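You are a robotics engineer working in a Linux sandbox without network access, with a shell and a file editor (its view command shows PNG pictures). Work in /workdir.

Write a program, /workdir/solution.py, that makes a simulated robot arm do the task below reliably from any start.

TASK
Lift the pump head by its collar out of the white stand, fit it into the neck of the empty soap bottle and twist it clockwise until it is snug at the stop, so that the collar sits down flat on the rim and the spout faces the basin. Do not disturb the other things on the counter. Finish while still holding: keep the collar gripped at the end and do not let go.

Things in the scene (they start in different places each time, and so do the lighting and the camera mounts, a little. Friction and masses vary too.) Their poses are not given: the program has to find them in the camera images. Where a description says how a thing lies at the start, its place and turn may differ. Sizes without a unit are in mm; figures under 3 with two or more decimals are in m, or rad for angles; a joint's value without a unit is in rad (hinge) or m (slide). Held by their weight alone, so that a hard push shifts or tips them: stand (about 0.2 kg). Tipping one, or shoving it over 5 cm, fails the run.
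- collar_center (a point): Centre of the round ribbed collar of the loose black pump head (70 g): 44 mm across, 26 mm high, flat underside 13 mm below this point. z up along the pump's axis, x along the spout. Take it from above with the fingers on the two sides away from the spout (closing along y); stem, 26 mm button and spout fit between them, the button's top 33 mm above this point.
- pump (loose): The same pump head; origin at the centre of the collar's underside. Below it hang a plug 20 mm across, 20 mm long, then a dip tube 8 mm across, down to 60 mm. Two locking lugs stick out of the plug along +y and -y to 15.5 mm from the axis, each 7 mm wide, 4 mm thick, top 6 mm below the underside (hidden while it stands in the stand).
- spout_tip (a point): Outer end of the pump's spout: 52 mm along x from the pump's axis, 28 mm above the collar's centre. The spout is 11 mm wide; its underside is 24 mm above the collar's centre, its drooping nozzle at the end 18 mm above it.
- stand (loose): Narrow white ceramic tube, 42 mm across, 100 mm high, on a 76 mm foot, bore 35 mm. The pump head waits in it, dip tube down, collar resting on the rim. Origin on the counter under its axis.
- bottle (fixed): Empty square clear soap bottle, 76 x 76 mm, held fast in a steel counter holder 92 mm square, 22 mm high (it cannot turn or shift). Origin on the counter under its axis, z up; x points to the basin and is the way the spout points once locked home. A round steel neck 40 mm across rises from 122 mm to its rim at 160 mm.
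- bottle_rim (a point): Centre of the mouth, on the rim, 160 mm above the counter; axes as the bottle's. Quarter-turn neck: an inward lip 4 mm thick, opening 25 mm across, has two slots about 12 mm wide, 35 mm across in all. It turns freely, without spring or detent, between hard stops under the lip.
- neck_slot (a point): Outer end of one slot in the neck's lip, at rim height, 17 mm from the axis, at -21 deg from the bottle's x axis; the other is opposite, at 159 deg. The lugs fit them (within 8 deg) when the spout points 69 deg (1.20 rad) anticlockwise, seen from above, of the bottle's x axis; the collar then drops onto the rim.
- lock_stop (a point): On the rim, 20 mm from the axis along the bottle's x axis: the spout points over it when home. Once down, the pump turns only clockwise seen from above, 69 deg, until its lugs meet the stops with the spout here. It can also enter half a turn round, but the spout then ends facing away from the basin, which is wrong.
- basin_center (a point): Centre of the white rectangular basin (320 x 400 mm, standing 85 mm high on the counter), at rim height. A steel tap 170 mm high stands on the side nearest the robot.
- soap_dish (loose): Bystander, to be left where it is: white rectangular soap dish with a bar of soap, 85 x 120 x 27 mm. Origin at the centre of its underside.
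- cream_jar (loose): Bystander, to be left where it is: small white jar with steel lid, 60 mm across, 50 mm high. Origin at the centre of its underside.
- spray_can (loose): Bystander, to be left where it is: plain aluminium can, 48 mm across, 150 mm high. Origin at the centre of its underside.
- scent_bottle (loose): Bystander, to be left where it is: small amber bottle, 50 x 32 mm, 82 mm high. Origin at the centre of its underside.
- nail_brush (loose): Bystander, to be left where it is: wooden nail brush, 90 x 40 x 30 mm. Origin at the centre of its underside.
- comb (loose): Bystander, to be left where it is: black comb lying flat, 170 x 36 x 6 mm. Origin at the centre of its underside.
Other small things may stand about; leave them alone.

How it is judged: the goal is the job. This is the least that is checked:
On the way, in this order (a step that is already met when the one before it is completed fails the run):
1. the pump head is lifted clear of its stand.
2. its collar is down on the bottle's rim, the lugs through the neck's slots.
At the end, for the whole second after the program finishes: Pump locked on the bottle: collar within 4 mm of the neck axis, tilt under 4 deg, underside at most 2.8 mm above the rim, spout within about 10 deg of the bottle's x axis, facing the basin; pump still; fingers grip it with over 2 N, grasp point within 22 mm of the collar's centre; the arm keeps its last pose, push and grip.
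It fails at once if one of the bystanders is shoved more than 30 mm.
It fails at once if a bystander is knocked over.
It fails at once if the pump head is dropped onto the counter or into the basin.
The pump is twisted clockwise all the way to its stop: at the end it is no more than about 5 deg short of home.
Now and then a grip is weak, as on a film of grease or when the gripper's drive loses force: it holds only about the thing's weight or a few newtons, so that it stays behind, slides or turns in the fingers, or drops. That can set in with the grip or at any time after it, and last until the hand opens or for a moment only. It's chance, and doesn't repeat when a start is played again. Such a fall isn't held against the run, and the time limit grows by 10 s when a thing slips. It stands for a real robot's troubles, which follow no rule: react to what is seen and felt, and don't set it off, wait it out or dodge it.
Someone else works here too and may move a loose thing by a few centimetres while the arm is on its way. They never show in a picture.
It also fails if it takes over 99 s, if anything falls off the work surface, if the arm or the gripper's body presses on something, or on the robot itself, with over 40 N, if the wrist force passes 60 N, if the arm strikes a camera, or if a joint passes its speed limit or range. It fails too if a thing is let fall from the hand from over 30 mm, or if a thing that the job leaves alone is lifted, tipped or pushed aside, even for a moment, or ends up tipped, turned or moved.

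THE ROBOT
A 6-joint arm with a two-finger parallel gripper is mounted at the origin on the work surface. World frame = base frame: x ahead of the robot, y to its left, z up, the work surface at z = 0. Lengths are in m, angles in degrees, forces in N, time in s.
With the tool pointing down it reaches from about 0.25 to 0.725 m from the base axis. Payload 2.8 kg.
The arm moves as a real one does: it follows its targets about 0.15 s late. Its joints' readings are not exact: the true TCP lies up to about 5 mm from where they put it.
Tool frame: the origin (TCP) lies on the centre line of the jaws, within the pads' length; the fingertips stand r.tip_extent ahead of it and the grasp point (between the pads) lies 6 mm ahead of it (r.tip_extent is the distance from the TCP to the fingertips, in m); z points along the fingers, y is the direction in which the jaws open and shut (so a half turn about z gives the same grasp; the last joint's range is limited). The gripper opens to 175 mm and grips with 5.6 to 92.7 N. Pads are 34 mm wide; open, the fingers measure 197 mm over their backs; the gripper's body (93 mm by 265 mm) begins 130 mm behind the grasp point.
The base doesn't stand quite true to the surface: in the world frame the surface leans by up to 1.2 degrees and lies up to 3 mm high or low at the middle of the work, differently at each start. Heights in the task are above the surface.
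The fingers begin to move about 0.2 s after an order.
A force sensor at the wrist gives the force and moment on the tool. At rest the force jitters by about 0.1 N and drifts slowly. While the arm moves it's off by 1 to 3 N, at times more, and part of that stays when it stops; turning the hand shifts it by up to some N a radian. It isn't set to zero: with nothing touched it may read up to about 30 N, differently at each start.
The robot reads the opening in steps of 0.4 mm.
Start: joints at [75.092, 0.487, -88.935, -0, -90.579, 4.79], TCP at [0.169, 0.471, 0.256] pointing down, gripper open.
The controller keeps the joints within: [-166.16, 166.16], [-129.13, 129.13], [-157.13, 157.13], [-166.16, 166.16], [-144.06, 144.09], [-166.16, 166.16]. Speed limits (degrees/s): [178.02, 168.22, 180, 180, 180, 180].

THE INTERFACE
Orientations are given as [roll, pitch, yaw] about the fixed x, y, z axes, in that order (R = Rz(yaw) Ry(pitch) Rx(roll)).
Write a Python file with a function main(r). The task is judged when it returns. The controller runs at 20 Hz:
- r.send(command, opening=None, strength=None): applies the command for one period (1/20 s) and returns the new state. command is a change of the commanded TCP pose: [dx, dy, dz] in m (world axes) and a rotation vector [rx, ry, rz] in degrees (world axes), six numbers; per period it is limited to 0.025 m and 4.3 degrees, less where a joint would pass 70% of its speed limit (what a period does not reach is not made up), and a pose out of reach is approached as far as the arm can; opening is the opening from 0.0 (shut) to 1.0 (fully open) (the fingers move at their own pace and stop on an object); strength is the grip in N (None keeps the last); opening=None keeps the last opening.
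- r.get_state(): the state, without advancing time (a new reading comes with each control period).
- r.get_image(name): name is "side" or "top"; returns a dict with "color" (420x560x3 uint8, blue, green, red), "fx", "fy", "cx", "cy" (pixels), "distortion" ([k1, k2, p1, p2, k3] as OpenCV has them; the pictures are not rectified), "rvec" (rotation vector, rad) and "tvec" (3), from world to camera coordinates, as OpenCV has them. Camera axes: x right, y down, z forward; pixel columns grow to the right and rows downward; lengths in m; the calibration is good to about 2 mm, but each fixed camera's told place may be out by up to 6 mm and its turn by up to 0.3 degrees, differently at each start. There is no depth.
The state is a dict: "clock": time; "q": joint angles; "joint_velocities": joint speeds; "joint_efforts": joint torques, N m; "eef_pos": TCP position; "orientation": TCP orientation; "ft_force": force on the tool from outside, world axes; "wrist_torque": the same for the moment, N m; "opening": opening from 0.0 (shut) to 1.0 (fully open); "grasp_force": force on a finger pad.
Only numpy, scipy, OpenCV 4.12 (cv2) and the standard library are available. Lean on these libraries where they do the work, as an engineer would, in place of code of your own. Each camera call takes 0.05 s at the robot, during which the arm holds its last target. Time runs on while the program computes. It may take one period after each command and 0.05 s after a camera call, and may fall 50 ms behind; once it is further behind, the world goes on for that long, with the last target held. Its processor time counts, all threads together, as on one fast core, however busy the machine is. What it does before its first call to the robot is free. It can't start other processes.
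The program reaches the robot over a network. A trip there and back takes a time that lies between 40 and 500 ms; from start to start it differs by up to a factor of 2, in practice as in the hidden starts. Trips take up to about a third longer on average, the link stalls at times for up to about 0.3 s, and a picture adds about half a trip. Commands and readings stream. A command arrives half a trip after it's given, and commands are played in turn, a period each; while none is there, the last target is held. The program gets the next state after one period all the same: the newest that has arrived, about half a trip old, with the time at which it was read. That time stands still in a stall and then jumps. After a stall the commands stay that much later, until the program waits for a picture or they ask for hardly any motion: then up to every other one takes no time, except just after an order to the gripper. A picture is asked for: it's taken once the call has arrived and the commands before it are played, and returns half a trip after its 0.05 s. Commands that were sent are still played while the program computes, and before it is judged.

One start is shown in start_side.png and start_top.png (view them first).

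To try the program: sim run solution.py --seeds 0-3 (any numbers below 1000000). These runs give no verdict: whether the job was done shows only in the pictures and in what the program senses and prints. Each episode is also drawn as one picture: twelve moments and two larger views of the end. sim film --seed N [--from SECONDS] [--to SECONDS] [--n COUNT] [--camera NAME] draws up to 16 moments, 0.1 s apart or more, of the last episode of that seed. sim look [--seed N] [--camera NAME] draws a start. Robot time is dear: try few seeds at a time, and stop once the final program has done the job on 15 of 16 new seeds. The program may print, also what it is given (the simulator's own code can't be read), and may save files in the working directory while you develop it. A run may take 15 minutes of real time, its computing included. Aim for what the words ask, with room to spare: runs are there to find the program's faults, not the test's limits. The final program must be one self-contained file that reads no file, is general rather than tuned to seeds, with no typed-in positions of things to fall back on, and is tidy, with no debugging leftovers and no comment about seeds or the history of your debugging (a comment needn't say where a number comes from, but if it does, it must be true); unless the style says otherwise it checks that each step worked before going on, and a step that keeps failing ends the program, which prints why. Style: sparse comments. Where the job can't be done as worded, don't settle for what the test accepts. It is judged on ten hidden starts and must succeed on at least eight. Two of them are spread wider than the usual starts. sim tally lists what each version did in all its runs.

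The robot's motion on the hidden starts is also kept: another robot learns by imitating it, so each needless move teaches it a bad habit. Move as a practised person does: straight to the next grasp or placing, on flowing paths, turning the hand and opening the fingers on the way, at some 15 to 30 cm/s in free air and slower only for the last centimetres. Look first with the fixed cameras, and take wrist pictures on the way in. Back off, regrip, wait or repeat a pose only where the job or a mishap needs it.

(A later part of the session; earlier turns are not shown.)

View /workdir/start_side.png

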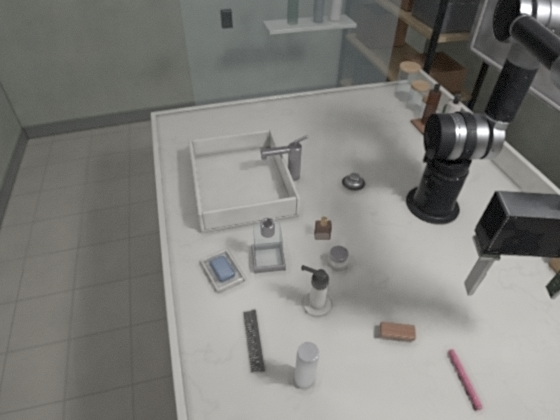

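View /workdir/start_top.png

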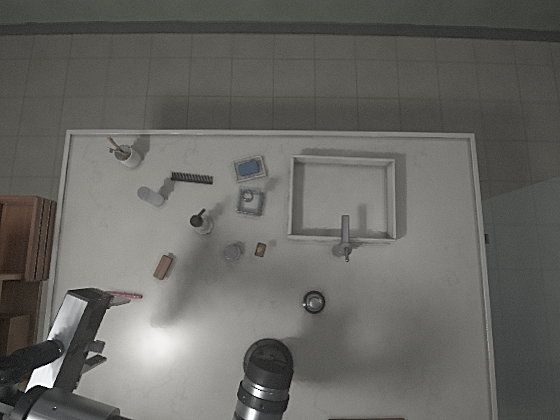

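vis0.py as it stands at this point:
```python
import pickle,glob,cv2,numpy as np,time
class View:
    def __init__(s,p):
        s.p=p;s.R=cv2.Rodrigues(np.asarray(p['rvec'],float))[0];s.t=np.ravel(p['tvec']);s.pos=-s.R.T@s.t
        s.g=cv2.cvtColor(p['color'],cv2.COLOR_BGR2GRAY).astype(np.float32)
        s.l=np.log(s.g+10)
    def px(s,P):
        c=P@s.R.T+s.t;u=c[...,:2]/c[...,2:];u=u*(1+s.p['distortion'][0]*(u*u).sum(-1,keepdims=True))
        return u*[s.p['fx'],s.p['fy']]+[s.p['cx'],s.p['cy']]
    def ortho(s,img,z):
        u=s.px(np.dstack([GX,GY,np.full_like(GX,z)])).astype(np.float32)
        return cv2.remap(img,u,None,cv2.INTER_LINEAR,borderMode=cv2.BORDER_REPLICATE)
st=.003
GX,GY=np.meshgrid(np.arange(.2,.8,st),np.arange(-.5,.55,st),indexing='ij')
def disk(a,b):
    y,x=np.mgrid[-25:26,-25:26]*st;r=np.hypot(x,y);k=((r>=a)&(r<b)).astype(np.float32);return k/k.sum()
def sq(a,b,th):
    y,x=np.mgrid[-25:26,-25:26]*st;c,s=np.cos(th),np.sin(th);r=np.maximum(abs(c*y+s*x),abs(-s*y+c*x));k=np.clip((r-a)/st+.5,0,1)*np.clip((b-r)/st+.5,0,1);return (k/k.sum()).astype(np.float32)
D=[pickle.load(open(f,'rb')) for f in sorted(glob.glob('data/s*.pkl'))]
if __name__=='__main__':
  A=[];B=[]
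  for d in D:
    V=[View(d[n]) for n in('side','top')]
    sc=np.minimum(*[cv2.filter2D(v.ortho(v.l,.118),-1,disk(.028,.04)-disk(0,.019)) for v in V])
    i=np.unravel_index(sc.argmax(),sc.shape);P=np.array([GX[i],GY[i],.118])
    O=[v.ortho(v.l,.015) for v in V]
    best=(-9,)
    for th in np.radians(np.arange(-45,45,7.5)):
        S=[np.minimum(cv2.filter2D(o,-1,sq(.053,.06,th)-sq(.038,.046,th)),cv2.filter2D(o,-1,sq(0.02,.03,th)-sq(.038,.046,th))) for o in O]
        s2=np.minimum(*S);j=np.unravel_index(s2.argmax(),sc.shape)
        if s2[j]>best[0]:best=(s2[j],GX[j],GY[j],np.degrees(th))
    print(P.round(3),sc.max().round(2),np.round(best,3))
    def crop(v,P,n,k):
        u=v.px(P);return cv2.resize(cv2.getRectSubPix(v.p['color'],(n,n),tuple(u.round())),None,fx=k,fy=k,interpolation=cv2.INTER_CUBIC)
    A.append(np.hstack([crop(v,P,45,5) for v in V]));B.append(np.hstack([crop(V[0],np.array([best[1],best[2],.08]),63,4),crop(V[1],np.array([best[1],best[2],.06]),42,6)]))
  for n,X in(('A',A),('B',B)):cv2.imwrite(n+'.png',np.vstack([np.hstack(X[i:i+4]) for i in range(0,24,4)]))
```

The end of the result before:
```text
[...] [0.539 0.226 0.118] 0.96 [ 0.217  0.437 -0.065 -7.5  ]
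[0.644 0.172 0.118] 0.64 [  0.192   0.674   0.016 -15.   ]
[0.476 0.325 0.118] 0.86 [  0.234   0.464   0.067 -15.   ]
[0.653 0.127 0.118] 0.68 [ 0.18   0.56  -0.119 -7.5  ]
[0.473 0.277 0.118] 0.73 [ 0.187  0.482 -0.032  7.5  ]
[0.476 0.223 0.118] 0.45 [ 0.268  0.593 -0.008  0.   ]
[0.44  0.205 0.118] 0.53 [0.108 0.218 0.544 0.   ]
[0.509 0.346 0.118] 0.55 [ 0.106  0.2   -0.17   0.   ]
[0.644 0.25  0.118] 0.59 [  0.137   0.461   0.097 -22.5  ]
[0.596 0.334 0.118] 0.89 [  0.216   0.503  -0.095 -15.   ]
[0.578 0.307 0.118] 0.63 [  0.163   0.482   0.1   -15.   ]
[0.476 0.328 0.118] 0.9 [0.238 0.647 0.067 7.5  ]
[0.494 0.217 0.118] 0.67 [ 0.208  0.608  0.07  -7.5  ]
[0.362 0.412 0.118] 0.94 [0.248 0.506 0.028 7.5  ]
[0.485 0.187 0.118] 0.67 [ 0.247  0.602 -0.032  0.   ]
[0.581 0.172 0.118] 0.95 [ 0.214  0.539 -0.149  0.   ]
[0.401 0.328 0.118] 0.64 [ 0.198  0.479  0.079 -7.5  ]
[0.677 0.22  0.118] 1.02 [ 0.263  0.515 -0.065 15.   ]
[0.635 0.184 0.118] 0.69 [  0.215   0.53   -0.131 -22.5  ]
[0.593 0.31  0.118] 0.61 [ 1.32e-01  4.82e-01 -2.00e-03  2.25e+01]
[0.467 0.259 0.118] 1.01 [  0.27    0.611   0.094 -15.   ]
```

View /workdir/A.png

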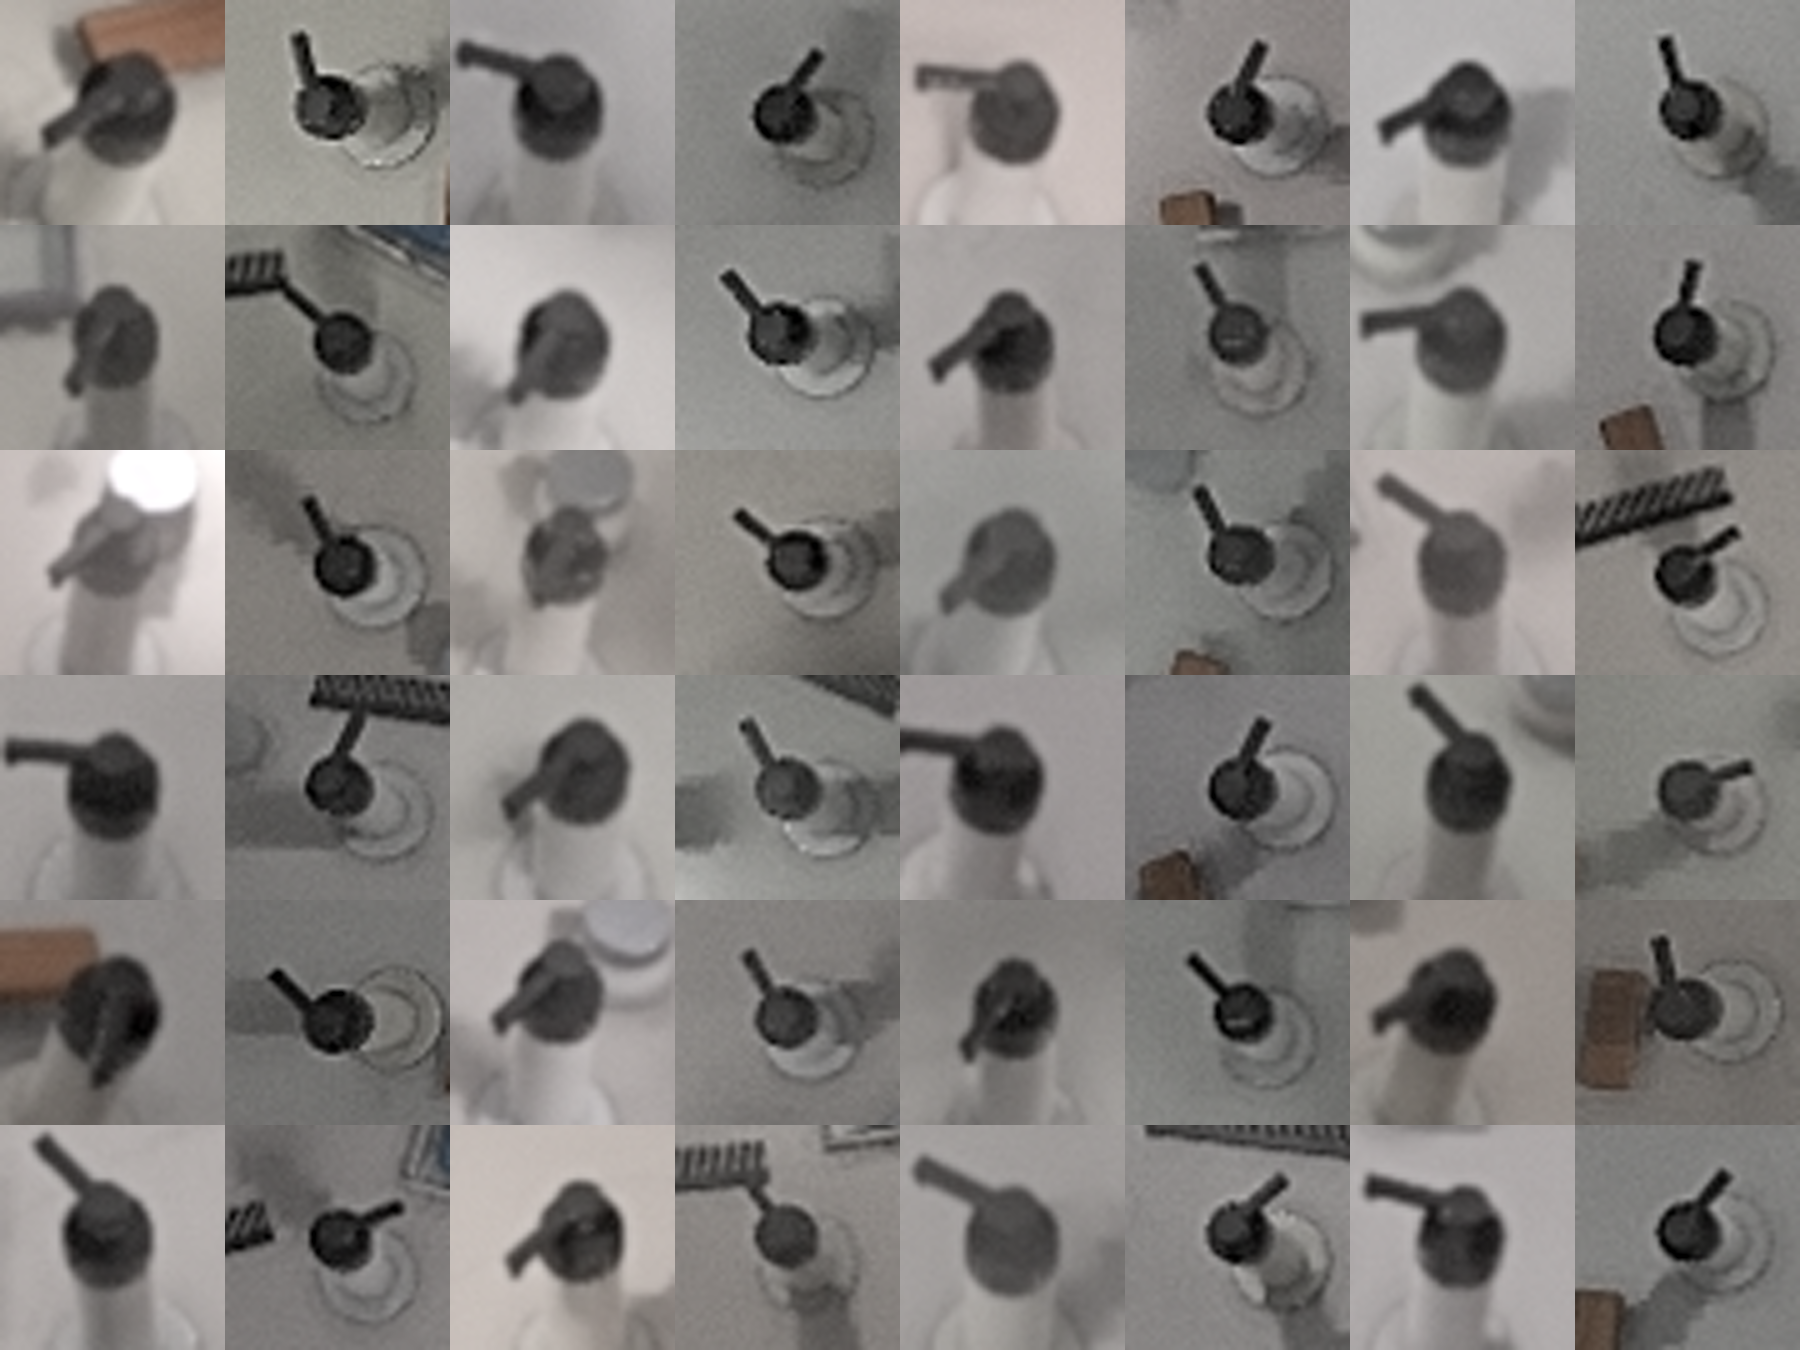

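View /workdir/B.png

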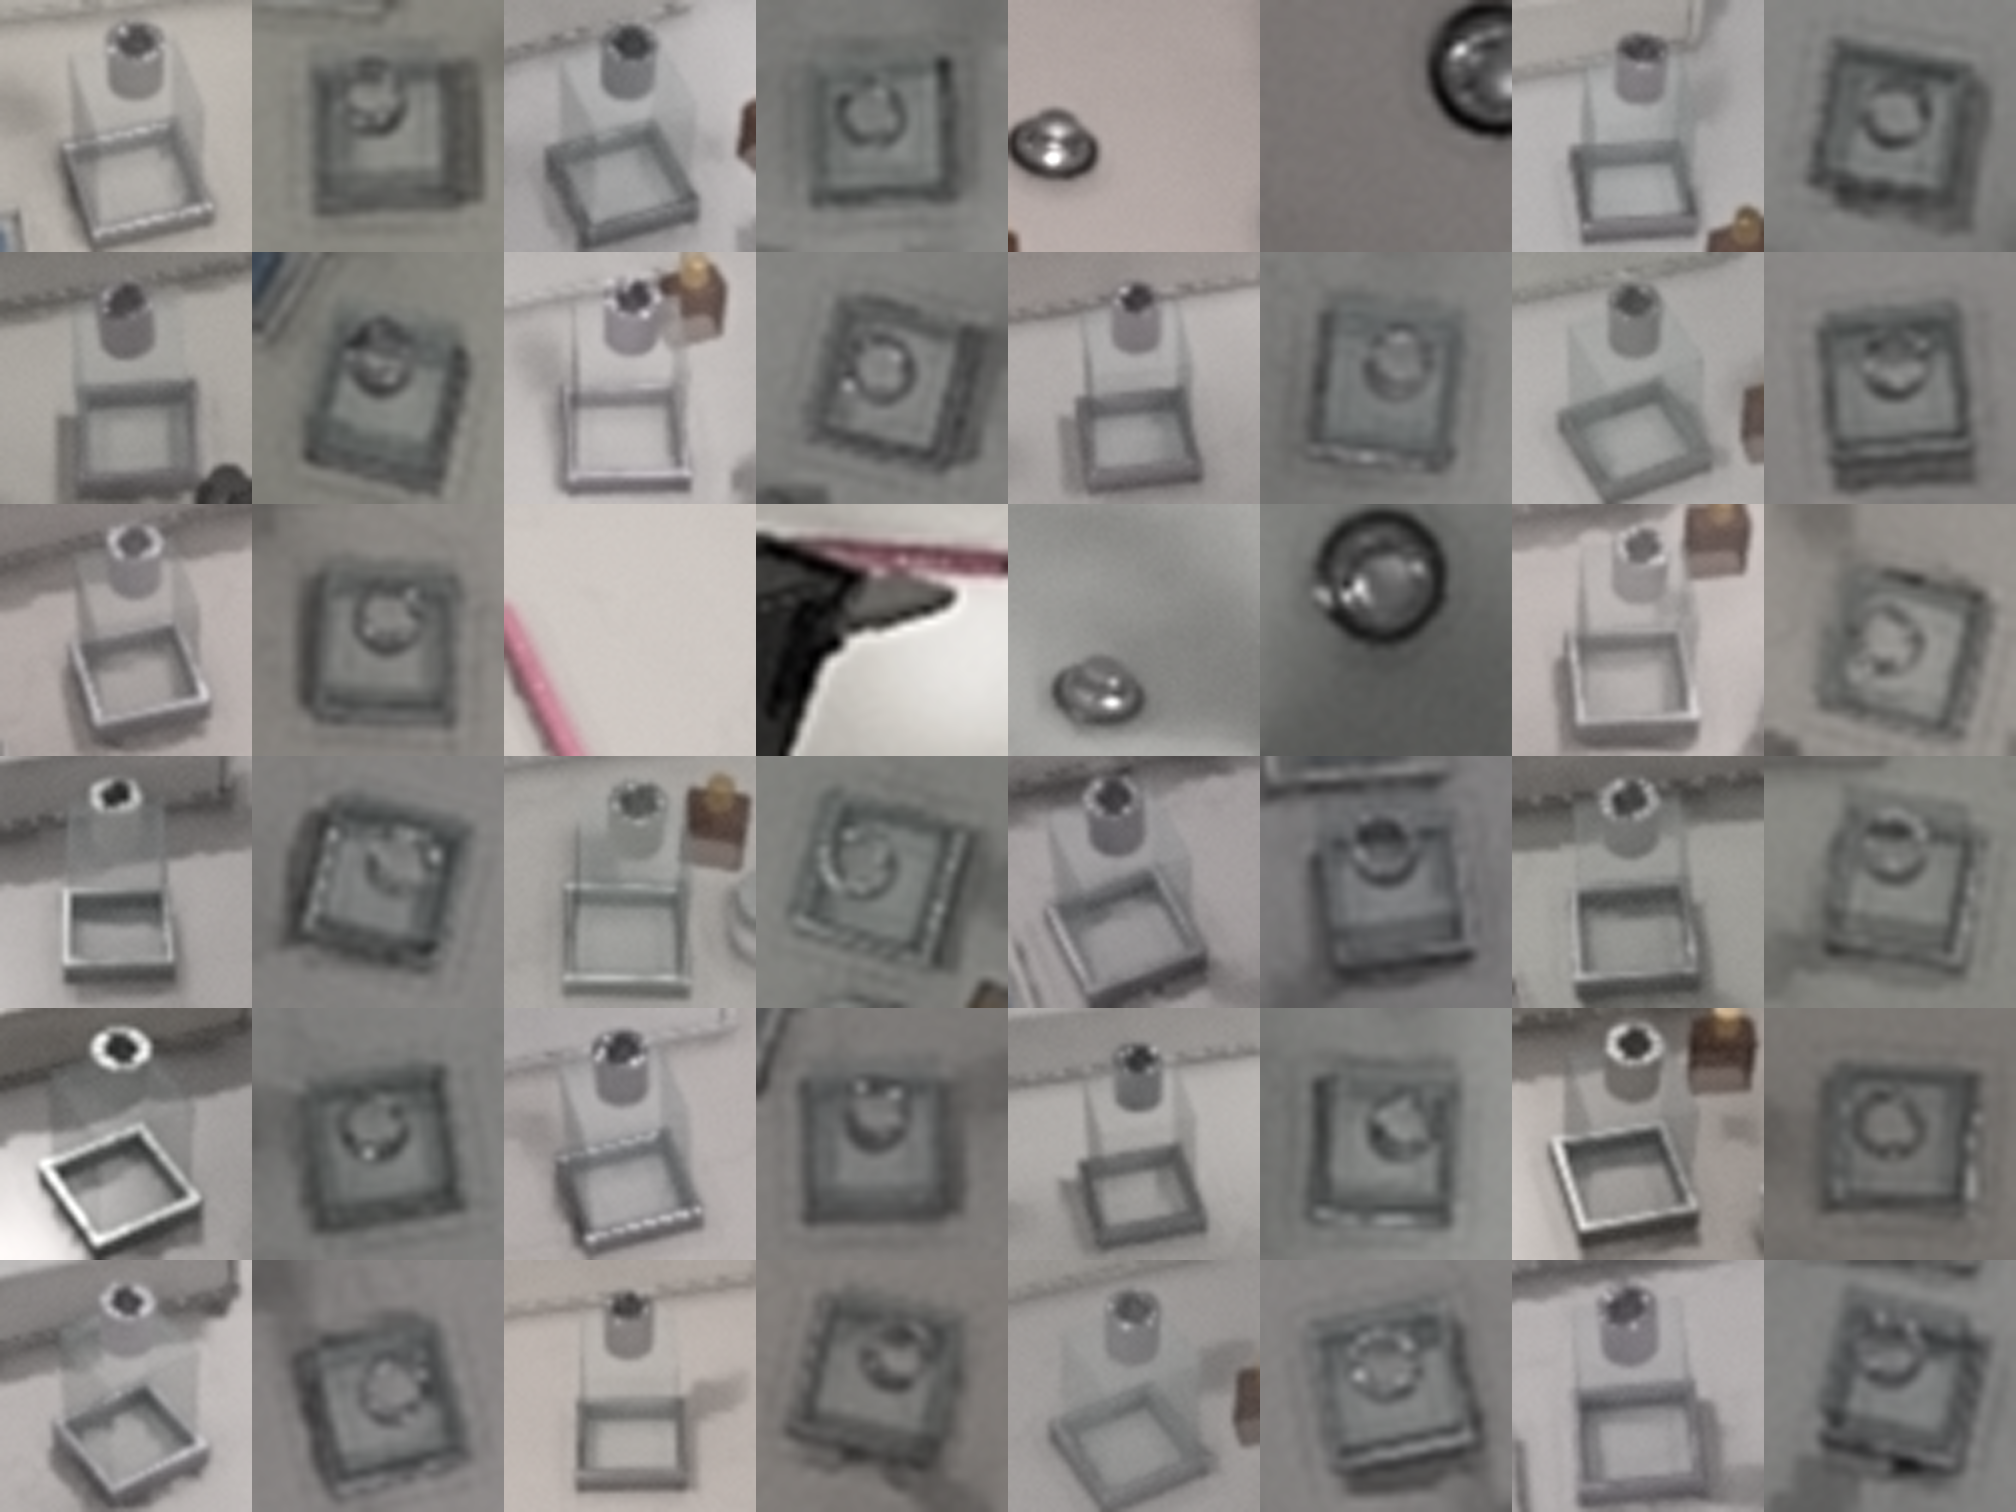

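```bash
cd /workdir; cat > vis.py <<'E'
import cv2
import numpy as np
from scipy.spatial.transform import Rotation

cv2.setNumThreads(1)
UP = np.array([0.0, 0.0, 1.0])
STAND_HEIGHT = 0.100
RIM_HEIGHT = 0.160
CELL = 0.003


class Failure(Exception):
    pass


def wrap(angle):
    return (angle + np.pi) % (2 * np.pi) - np.pi


def rot_z(angle):
    c, s = np.cos(angle), np.sin(angle)
    return np.array([[c, -s, 0], [s, c, 0], [0, 0, 1]])


class View:
    def __init__(self, shot):
        self.rot = cv2.Rodrigues(np.asarray(shot["rvec"], float))[0]
        self.shift = np.ravel(shot["tvec"])
        self.eye = -self.rot.T @ self.shift
        self.focal = np.array([shot["fx"], shot["fy"]])
        self.centre = np.array([shot["cx"], shot["cy"]])
        self.distortion = np.ravel(shot["distortion"])
        self.grey = cv2.cvtColor(shot["color"], cv2.COLOR_BGR2GRAY).astype(np.float32)
        self.log = np.log(self.grey + 10)

    def project(self, points):
        cam = points @ self.rot.T + self.shift
        x, y = cam[..., 0] / cam[..., 2], cam[..., 1] / cam[..., 2]
        k1, k2, p1, p2, k3 = self.distortion
        r2 = x * x + y * y
        radial = 1 + r2 * (k1 + r2 * (k2 + r2 * k3))
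        u = x * radial + 2 * p1 * x * y + p2 * (r2 + 2 * x * x)
        v = y * radial + 2 * p2 * x * y + p1 * (r2 + 2 * y * y)
        return np.stack([u, v], -1) * self.focal + self.centre

    def sample(self, points):
        pixels = self.project(points).astype(np.float32)
        return cv2.remap(self.log, pixels, None, cv2.INTER_LINEAR, borderMode=cv2.BORDER_REPLICATE)

    def ray(self, point):
        return (point - self.eye) / np.linalg.norm(point - self.eye)

    def at_height(self, point, z):
        ray = self.ray(point)
        return point + ray * (z - point[2]) / ray[2]


# Shapes: a model is a far-to-near list of (face name, corners of a convex solid).

def disc(radius, z):
    a = np.linspace(0, 2 * np.pi, 20, endpoint=False)
    return np.c_[1.008 * radius * np.cos(a), 1.008 * radius * np.sin(a), np.full(len(a), z)]


def cylinder(radius, z0, z1):
    return np.vstack([disc(radius, z0), disc(radius, z1)])


def box(xs, ys, zs):
    return np.array([[x, y, z] for x in xs for y in ys for z in zs], float)


def placed(model, origin, rot):
    return [(name, corners @ rot.T + origin) for name, corners in model]


PUMP = [("pump", cylinder(0.022, 0, 0.026)),
        ("pump", cylinder(0.007, 0.026, 0.036)),
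        ("pump", cylinder(0.013, 0.036, 0.046)),
        ("pump", box((0, 0.052), (-0.0055, 0.0055), (0.037, 0.045))),
        ("pump", box((0.044, 0.052), (-0.004, 0.004), (0.031, 0.040)))]
STAND = [("foot", cylinder(0.038, -0.1, -0.094)), ("stand", cylinder(0.021, -0.094, 0))]


def bottle_model(eye):
    """The bottle, origin at the rim, for a camera at eye in that frame."""
    base, top = -RIM_HEIGHT, 0.022 - RIM_HEIGHT
    inner, outer, tops = [], [], []
    for k in range(4):
        turn = rot_z(k * np.pi / 2)
        along = eye @ turn[:, 0]
        if along < 0.039:
            inner.append((f"in{k}", box([0.039], (-0.039, 0.039), (base, top)) @ turn.T))
        if along > 0.046:
            outer.append((f"out{k}", box([0.046], (-0.046, 0.046), (base, top)) @ turn.T))
        tops.append(("top", box((0.039, 0.046), (-0.046, 0.046), [top]) @ turn.T))
    slots = box((-0.017, 0.017), (-0.006, 0.006), [0]) @ rot_z(np.radians(-21)).T
    return ([("glass", box((-0.038, 0.038), (-0.038, 0.038), (base, -0.038))),
             ("floor", box((-0.039, 0.039), (-0.039, 0.039), [top]))] + inner + outer + tops
            + [("neck", cylinder(0.020, -0.038, 0)), ("rim", disc(0.020, 0)),
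               ("mouth", disc(0.0125, 0)), ("mouth", slots)])


class Fit:
    """Fits the parameters of a model to a picture, each face taking whatever shade suits it."""

    def __init__(self, view, model, start, steps, margin=4, blur=0.9, rounds=8, sigma=None):
        self.view, self.model, self.blur = view, model, blur
        self.x = np.array(start, float)
        parts = model(self.x)
        pixels = view.project(np.vstack([c for _, c in parts]))
        self.lo = np.maximum(pixels.min(0).astype(int) - margin - 3, 0)
        self.hi = np.minimum(pixels.max(0).astype(int) + margin + 4, view.grey.shape[::-1])
        if (self.hi - self.lo).min() < 8:
            raise Failure("the thing to be measured is out of the picture")
        self.names = list(dict.fromkeys(["ground"] + [n for n, _ in parts]))
        self.patch = cv2.GaussianBlur(view.grey, (0, 0), 0.6)[self.lo[1]:self.hi[1], self.lo[0]:self.hi[0]]
        self.solve(np.array(steps, float), margin, rounds, sigma)

    def render(self, x):
        width, height = self.hi - self.lo
        layers = np.zeros((height, width, len(self.names)), np.float32)
        layers[..., 0] = 1
        for name, corners in self.model(x):
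            if name not in self.names:
                continue
            hull = cv2.convexHull((self.view.project(corners) - self.lo).astype(np.float32))[:, 0]
            u0, v0 = np.maximum(hull.min(0).astype(int) - 1, 0)
            u1, v1 = np.minimum(hull.max(0).astype(int) + 3, (width, height))
            if len(hull) < 3 or u1 <= u0 or v1 <= v0:
                continue
            edge = np.roll(hull, -1, 0) - hull
            normal = edge[:, ::-1] * np.float32([1, -1]) / (np.hypot(*edge.T)[:, None] + 1e-9)
            us = np.arange(u0, u1, dtype=np.float32) * normal[:, :1] - (normal * hull).sum(1, keepdims=True)
            vs = np.arange(v0, v1, dtype=np.float32) * normal[:, 1:]
            cover = np.clip(0.5 - (us[:, None, :] + vs[:, :, None]).max(0), 0, 1)
            layers[v0:v1, u0:u1] *= 1 - cover[..., None]
            layers[v0:v1, u0:u1, self.names.index(name)] += cover
        return cv2.GaussianBlur(layers, (7, 7), self.blur)

    def solve(self, steps, margin, rounds, sigma):
        start = self.x.copy()
        pull = np.full(len(steps), 1e-3) if sigma is None else steps / sigma
        for k in range(rounds):
            layers = self.render(self.x)
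            kernel = cv2.getStructuringElement(cv2.MORPH_ELLIPSE, (2 * margin + 1,) * 2)
            used = cv2.dilate((layers[..., 0] < 0.5).astype(np.uint8), kernel) > 0
            cover, seen = layers[used], self.patch[used]
            v, u = np.nonzero(used)
            mass = cover.sum(0) + 1e-3
            du, dv = (u[:, None] - u @ cover / mass) / 10, (v[:, None] - v @ cover / mass) / 10
            terms = np.stack([np.ones_like(du), du, dv, du * du, dv * dv, du * dv], 1)
            basis = (terms * cover[:, None]).reshape(len(seen), -1)
            stiff = np.repeat([1e-3, 0.3, 0.3, 1, 1, 1], len(self.names))
            weight = np.ones(len(seen))
            for _ in range(3):
                weighted = basis.T * weight
                gram = weighted @ basis + np.diag(stiff)
                shades = np.linalg.solve(gram, weighted @ seen)
                error = seen - basis @ shades
                self.noise = 1.5 * np.median(abs(error)) + 1
                weight = 1 / (1 + (error / (2.5 * self.noise)) ** 2)
            paint = (terms * shades.reshape(6, -1)).sum(1)
            jac = np.stack([((self.render(self.x + d)[used] - cover) * paint).sum(1) for d in np.diag(steps)], 1)
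            jac -= basis @ np.linalg.solve(gram, weighted @ jac)
            scale = (4 * self.noise) ** 2
            self.info = jac.T * weight @ jac / scale
            move = np.linalg.solve(self.info + np.diag(pull ** 2),
                                   jac.T * weight @ error / scale - pull ** 2 * (self.x - start) / steps)
            self.x += steps * np.clip(1.3 * move, -6, 6)
            self.shade = dict(zip(self.names, shades))
            self.rms = np.sqrt(np.mean(error ** 2))
            self.dbg = used, basis @ shades
            if abs(move).max() < 0.15:
                break


def fit_upright(view, model, origin, yaw, **options):
    fit = Fit(view, lambda x: placed(model, [x[0], x[1], origin[2]], rot_z(x[2])),
              [origin[0], origin[1], yaw], [0.0005, 0.0005, 0.01], **options)
    fit.origin, fit.yaw = np.r_[fit.x[:2], origin[2]], fit.x[2]
    return fit


def grid(centre, half, z, cell=CELL):
    xs, ys = (c + np.arange(-h, h + 1e-9, cell) for c, h in zip(centre, half))
    x, y = np.meshgrid(xs, ys, indexing="ij")
    return np.dstack([x, y, np.full_like(x, z)])


def peak(score):
    return np.unravel_index(score.argmax(), score.shape)


def spread(score, cells):
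    return cv2.dilate(score, cv2.getStructuringElement(cv2.MORPH_ELLIPSE, (2 * cells + 1,) * 2))


def best_near(score, index, cells):
    i, j = np.indices(score.shape)
    return peak(np.where(np.hypot(i - index[0], j - index[1]) <= cells + 0.5, score, -np.inf))


def dark_spot(plan, radius, ring):
    """How much darker a disc is than most of the ring around it."""
    y, x = np.mgrid[-14:15, -14:15] * CELL
    r, sector = np.hypot(x, y), (np.arctan2(y, x) / (np.pi / 3)) // 1 % 6

    def mean(mask):
        return cv2.filter2D(plan, -1, (mask / mask.sum()).astype(np.float32))
    around = np.sort([mean((r >= ring[0]) & (r < ring[1]) & (sector == k)) for k in range(6)], 0)
    return around[1:3].mean(0) - mean(r < radius)


def outline(plan, half, angles, band):
    """Edge strength around a rectangle (half sides in cells), and its best angle, for each centre."""
    plan = cv2.GaussianBlur(plan, (0, 0), 0.7)
    size = int(np.hypot(*plan.shape))
    best, turn = np.zeros_like(plan), np.zeros_like(plan)
    for angle in angles:
        warp = cv2.getRotationMatrix2D((plan.shape[1] / 2, plan.shape[0] / 2), -np.degrees(angle), 1)
        warp[:, 2] += (size - np.array(plan.shape[::-1])) / 2
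        turned = cv2.warpAffine(plan, warp, (size, size), borderMode=cv2.BORDER_REPLICATE)
        slopes = [abs(cv2.Sobel(turned, -1, axis, 1 - axis, scale=1 / 8)) for axis in (0, 1)]
        score = 1
        for axis in (0, 1):
            edge = np.clip((slopes[axis] - slopes[1 - axis]) / 0.04, 0, 1)
            length = 2 * half[1 - axis] - 3
            edge = cv2.dilate(edge, np.ones((1, band) if axis else (band, 1), np.uint8))
            edge = cv2.blur(edge, (1, length) if axis else (length, 1))
            score = score * np.roll(edge, half[axis], axis) * np.roll(edge, -half[axis], axis)
        score = cv2.warpAffine(np.maximum(score, 0) ** 0.25, warp, plan.shape[::-1], flags=cv2.WARP_INVERSE_MAP | cv2.INTER_LINEAR)
        turn[score > best] = angle
        best = np.maximum(best, score)
    return best, turn


REACH = (0.47, 0.0), (0.33, 0.63)


def spout_direction(views, origins):
    angles = np.radians(np.arange(0, 360, 4))
    spine = box((0.028, 0.034, 0.040, 0.046), (0, -0.013, 0.013), [0.041])
    spines = np.array([spine @ rot_z(a).T for a in angles])
    score = 0
    for view, origin in zip(views, origins):
        shade = view.sample(spines + origin).reshape(len(angles), 4, 3)
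        score = score + (shade[..., 1:].mean(2) - 2 * shade[..., 0]).mean(1)
    return wrap(angles[score.argmax()])


def find_pump(views, area=REACH):
    cells = grid(*area, STAND_HEIGHT + 0.016)
    scores = [dark_spot(v.sample(cells), 0.018, (0.030, 0.040)) for v in views]
    both = np.prod([np.maximum(spread(s, 5), 0) for s in scores], 0) ** (1 / len(views))
    if both.max() < 0.2:
        raise Failure("the pump head is not to be seen in its stand")
    origins = [cells[best_near(s, peak(both), 5)] - 0.016 * UP for s in scores]
    yaw = spout_direction(views, origins)
    print('  pump',both.max().round(2),end=' ')
    return [fit_upright(v, STAND + PUMP, o, yaw) for v, o in zip(views, origins)]


def find_basin(top):
    cells = grid((0.3, 0), (0.7, 0.9), 0.085, 0.008)
    score, _ = outline(top.sample(cells), (19, 24), np.radians(np.arange(0, 180, 5)), 3)
    if score.max() < 0.3:
        raise Failure("the basin is not to be seen")
    print('basin',score.max().round(2),cells[peak(score)].round(2),end=' ')
    return cells[peak(score)]


def find_bottle(side, top):
    cells = grid(*REACH, 0.018)
    found = [outline(v.sample(cells), (14, 14), np.radians(np.arange(0, 90, 9)), 3) for v in (side, top)]
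    mouth = dark_spot(side.sample(grid(*REACH, RIM_HEIGHT)), 0.011, (0.016, 0.028))
    in_side = found[0][0] * np.sqrt(np.clip(spread(mouth, 3), 0, 0.25) / 0.25)
    both = spread(in_side, 2) * spread(found[1][0], 5)
    if both.max() < 0.1:
        raise Failure("the bottle is not to be seen")
    index = best_near(in_side, peak(both), 2)
    i,j=np.indices(both.shape);print('bottle',both.max().round(2),both[np.hypot(i-index[0],j-index[1])>15].max().round(2),end=' ')
    spots = index, best_near(found[1][0], index, 5)
    square = np.angle(sum(np.exp(4j * turn[s]) for (_, turn), s in zip(found, spots))) / 4
    to_basin = find_basin(top) - cells[index]
    bearing = np.arctan2(to_basin[1], to_basin[0])
    yaw = bearing + wrap(4 * (square - bearing)) / 4
    print('off',np.degrees(yaw-bearing).round(),end=' ')
    fits = []
    for view, spot in zip((side, top), spots):
        rim = np.r_[cells[spot][:2], RIM_HEIGHT]
        fits.append(fit_upright(view, bottle_model(rot_z(-yaw) @ (view.eye - rim)), rim, yaw, margin=3, rounds=12))
    return fits
E
cat > tv.py <<'E'
from vis import *
import pickle,glob,time
def show(f,k=4,n=64):
    used,pred=f.dbg;a=f.patch.copy();b=f.patch*0;b[used]=pred;e=np.where(used,128+3*(a-b),0)
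    out=[]
    for x in(a,b,e):
        c=np.zeros((n,n*3//4));h,w=min(n,x.shape[0]),min(n*3//4,x.shape[1]);c[:h,:w]=x[:h,:w];out.append(cv2.resize(c,None,fx=k,fy=k,interpolation=cv2.INTER_NEAREST))
    return np.clip(np.hstack(out),0,255).astype(np.uint8)
if __name__=='__main__':
  A=[];B=[];E=[]
  for f in sorted(glob.glob('data/s*.pkl')):
    d=pickle.load(open(f,'rb'));t=time.process_time();V=[View(d[n]) for n in('side','top')]
    p=find_pump(V);b=find_bottle(*V)
    dp=p[0].origin-p[1].origin;db=b[0].origin-b[1].origin
    E.append(np.r_[(dp-db)[:2]*1e3,np.degrees(p[0].yaw-p[1].yaw),np.degrees(b[0].yaw-b[1].yaw)])
    print(f[5:9],(dp*1e3).round(1)[:2],(db*1e3).round(1)[:2],np.degrees([p[0].yaw,p[1].yaw,b[0].yaw,b[1].yaw]).round(1),round(time.process_time()-t,2))
    A.append(np.hstack([show(x,2) for x in p]));B.append(np.hstack([show(x,2) for x in b]))
  print(np.mean(E,0),np.std(E,0))
  for n,X in(('A',A),('B',B)):cv2.imwrite(n+'.png',np.vstack([np.hstack(X[i:i+3]) for i in range(0,24,3)]))
E
OPENBLAS_NUM_THREADS=1 python3 tv.py
```

View /workdir/A.png

View /workdir/B.png

```text
  pump 0.88 bottle 0.86 0.28 basin 0.97 [ 0.54 -0.35  0.08] off 9.0 s000 [-9.8 -8.5] [-7.3 -1.5] [ 21.4  19.4 -87.  -88.8] 0.37
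  pump 1.09 bottle 0.87 0.36 basin 0.99 [ 0.5  -0.31  0.08] off -7.0 s001 [ 5.2 -7. ] [ 4.2 -9.9] [-37.5 -35.5 -89.4 -88.5] 0.36
  pump 0.94 bottle 0.86 0.29 basin 0.99 [ 0.46 -0.55  0.08] off -12.0 s002 [2.5 1. ] [ 6.1 16.6] [ -21.   -20.9 -105.6 -104.7] 0.36
  pump 1.0 bottle 0.92 0.3 basin 0.99 [ 0.48 -0.43  0.08] off -16.0 s003 [-0.   7.7] [-3.6  7.9] [ 15.6  20.6 -98.5 -98.6] 0.3
  pump 0.77 bottle 0.87 0.31 basin 0.97 [ 0.63 -0.34  0.08] off -8.0 s004 [4.8 4. ] [ 9.3 -0.5] [  51.6   49.4 -103.8 -101. ] 0.33
  pump 0.95 bottle 0.91 0.35 basin 0.98 [ 0.5  -0.3   0.08] off -22.0 s005 [-1.6 -4.3] [-8.3 -7.8] [  38.3   38.8 -104.7 -105.7] 0.35
  pump 0.79 bottle 0.86 0.32 basin 0.96 [ 0.5  -0.46  0.08] off 6.0 s006 [2.3 6.3] [-2.9  5.3] [ 26.8  31.5 -95.1 -96.2] 0.3
  pump 0.87 bottle 0.91 0.34 basin 0.98 [ 0.49 -0.42  0.08] off 5.0 s007 [ 0.7 -2.3] [-0.2  1.4] [-11.2  -9.1 -82.  -82.5] 0.32
  pump 0.65 bottle 0.97 0.43 basin 0.98 [ 0.57 -0.38  0.08] off 2.0 s008 [-6.2 -3.3] [-8.6 -8.9] [ 26.8  30.6 -91.6 -90.8] 0.3
  pump 0.7 bottle 0.89 0.28 basin 0.96 [ 0.56 -0.39  0.08] off 18.0 s009 [-4.2  3.8] [-0.2 14.9] [ 49.5  49.4 -74.  -77.6] 0.32
  pump 0.66 bottle 0.76 0.37 basin 0.97 [ 0.69 -0.33  0.08] off 8.0 s010 [-3.8  3. ] [5.5 7.3] [ 31.4  30.6 -81.9 -82.8] 0.33
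  pump 0.79 bottle 0.92 0.27 basin 0.96 [ 0.46 -0.29  0.08] off -13.0 s011 [11.1  1.7] [10.1 -2.8] [ -59.8  -59.6 -104.7 -103.1] 0.29
  pump 0.93 bottle 0.93 0.37 basin 0.98 [ 0.5  -0.45  0.08] off -12.0 s012 [0.5 0.9] [  3.8 -10.4] [ -25.8  -20.4 -104.5 -102.9] 0.33
  pump 0.72 bottle 0.94 0.23 basin 0.93 [ 0.51 -0.3   0.08] off -22.0 s013 [-7.8 -5.7] [ -9.6 -11.6] [  28.7   27.9 -106.  -107.3] 0.31
  pump 0.99 bottle 0.87 0.56 basin 0.98 [ 0.66 -0.31  0.08] off 10.0 s014 [ 8.3 -2.9] [-12.7 -12.2] [-25.7 -23.4 -80.2 -83.6] 0.38
  pump 0.8 bottle 0.88 0.35 basin 0.98 [ 0.58 -0.28  0.08] off -4.0 s015 [-2.   1.5] [ 5.8 -9.6] [-74.3 -72.6 -98.6 -97.6] 0.34
  pump 1.0 bottle 0.96 0.37 basin 0.96 [ 0.48 -0.32  0.08] off 13.0 s016 [ 8.5 -1. ] [ 5.4 -6.6] [ 47.9  49.2 -81.4 -83.6] 0.28
  pump 0.74 bottle 0.91 0.55 basin 0.99 [ 0.62 -0.39  0.08] off -1.0 s017 [  1.8 -14.1] [  5. -10.] [ 31.7  31.4 -88.1 -88.4] 0.35
  pump 1.01 bottle 0.88 0.36 basin 0.93 [ 0.46 -0.48  0.08] off 12.0 s018 [-0.8  4.6] [-8.1 10.4] [ 44.7  46.2 -92.6 -90.1] 0.31
  pump 0.79 bottle 0.94 0.57 basin 0.95 [ 0.46 -0.31  0.08] off -2.0 s019 [ 3.5 -9.1] [ -0.2 -15.5] [ 14.5  11.  -93.2 -91. ] 0.29
  pump 1.05 bottle 0.89 0.3 basin 0.98 [ 0.52 -0.42  0.08] off 12.0 s020 [3.9 1.6] [ 0.8 -2.8] [-70.  -69.7 -75.2 -75.2] 0.3
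  pump 0.81 bottle 0.9 0.29 basin 0.98 [ 0.5  -0.53  0.08] off -9.0 s021 [-8.6 -0.7] [-12.2  -3.4] [  32.9   31.4 -104.4 -103.9] 0.34
  pump 0.8 bottle 0.79 0.31 basin 0.98 [ 0.5  -0.4   0.08] off 7.0 s022 [-0.7  5.1] [-7.8  2.4] [-49.4 -47.2 -77.8 -76.5] 0.35
  pump 1.0 bottle 0.88 0.36 basin 0.99 [ 0.58 -0.3   0.08] off -3.0 s023 [-1.7  0.4] [-3.9  0.5] [ -38.9  -37.2 -101.2 -102.2] 0.31
[ 1.46019353  1.22685849 -0.97897206  0.04234237] [6.00718372 6.55748564 2.23472476 1.67453432]
```

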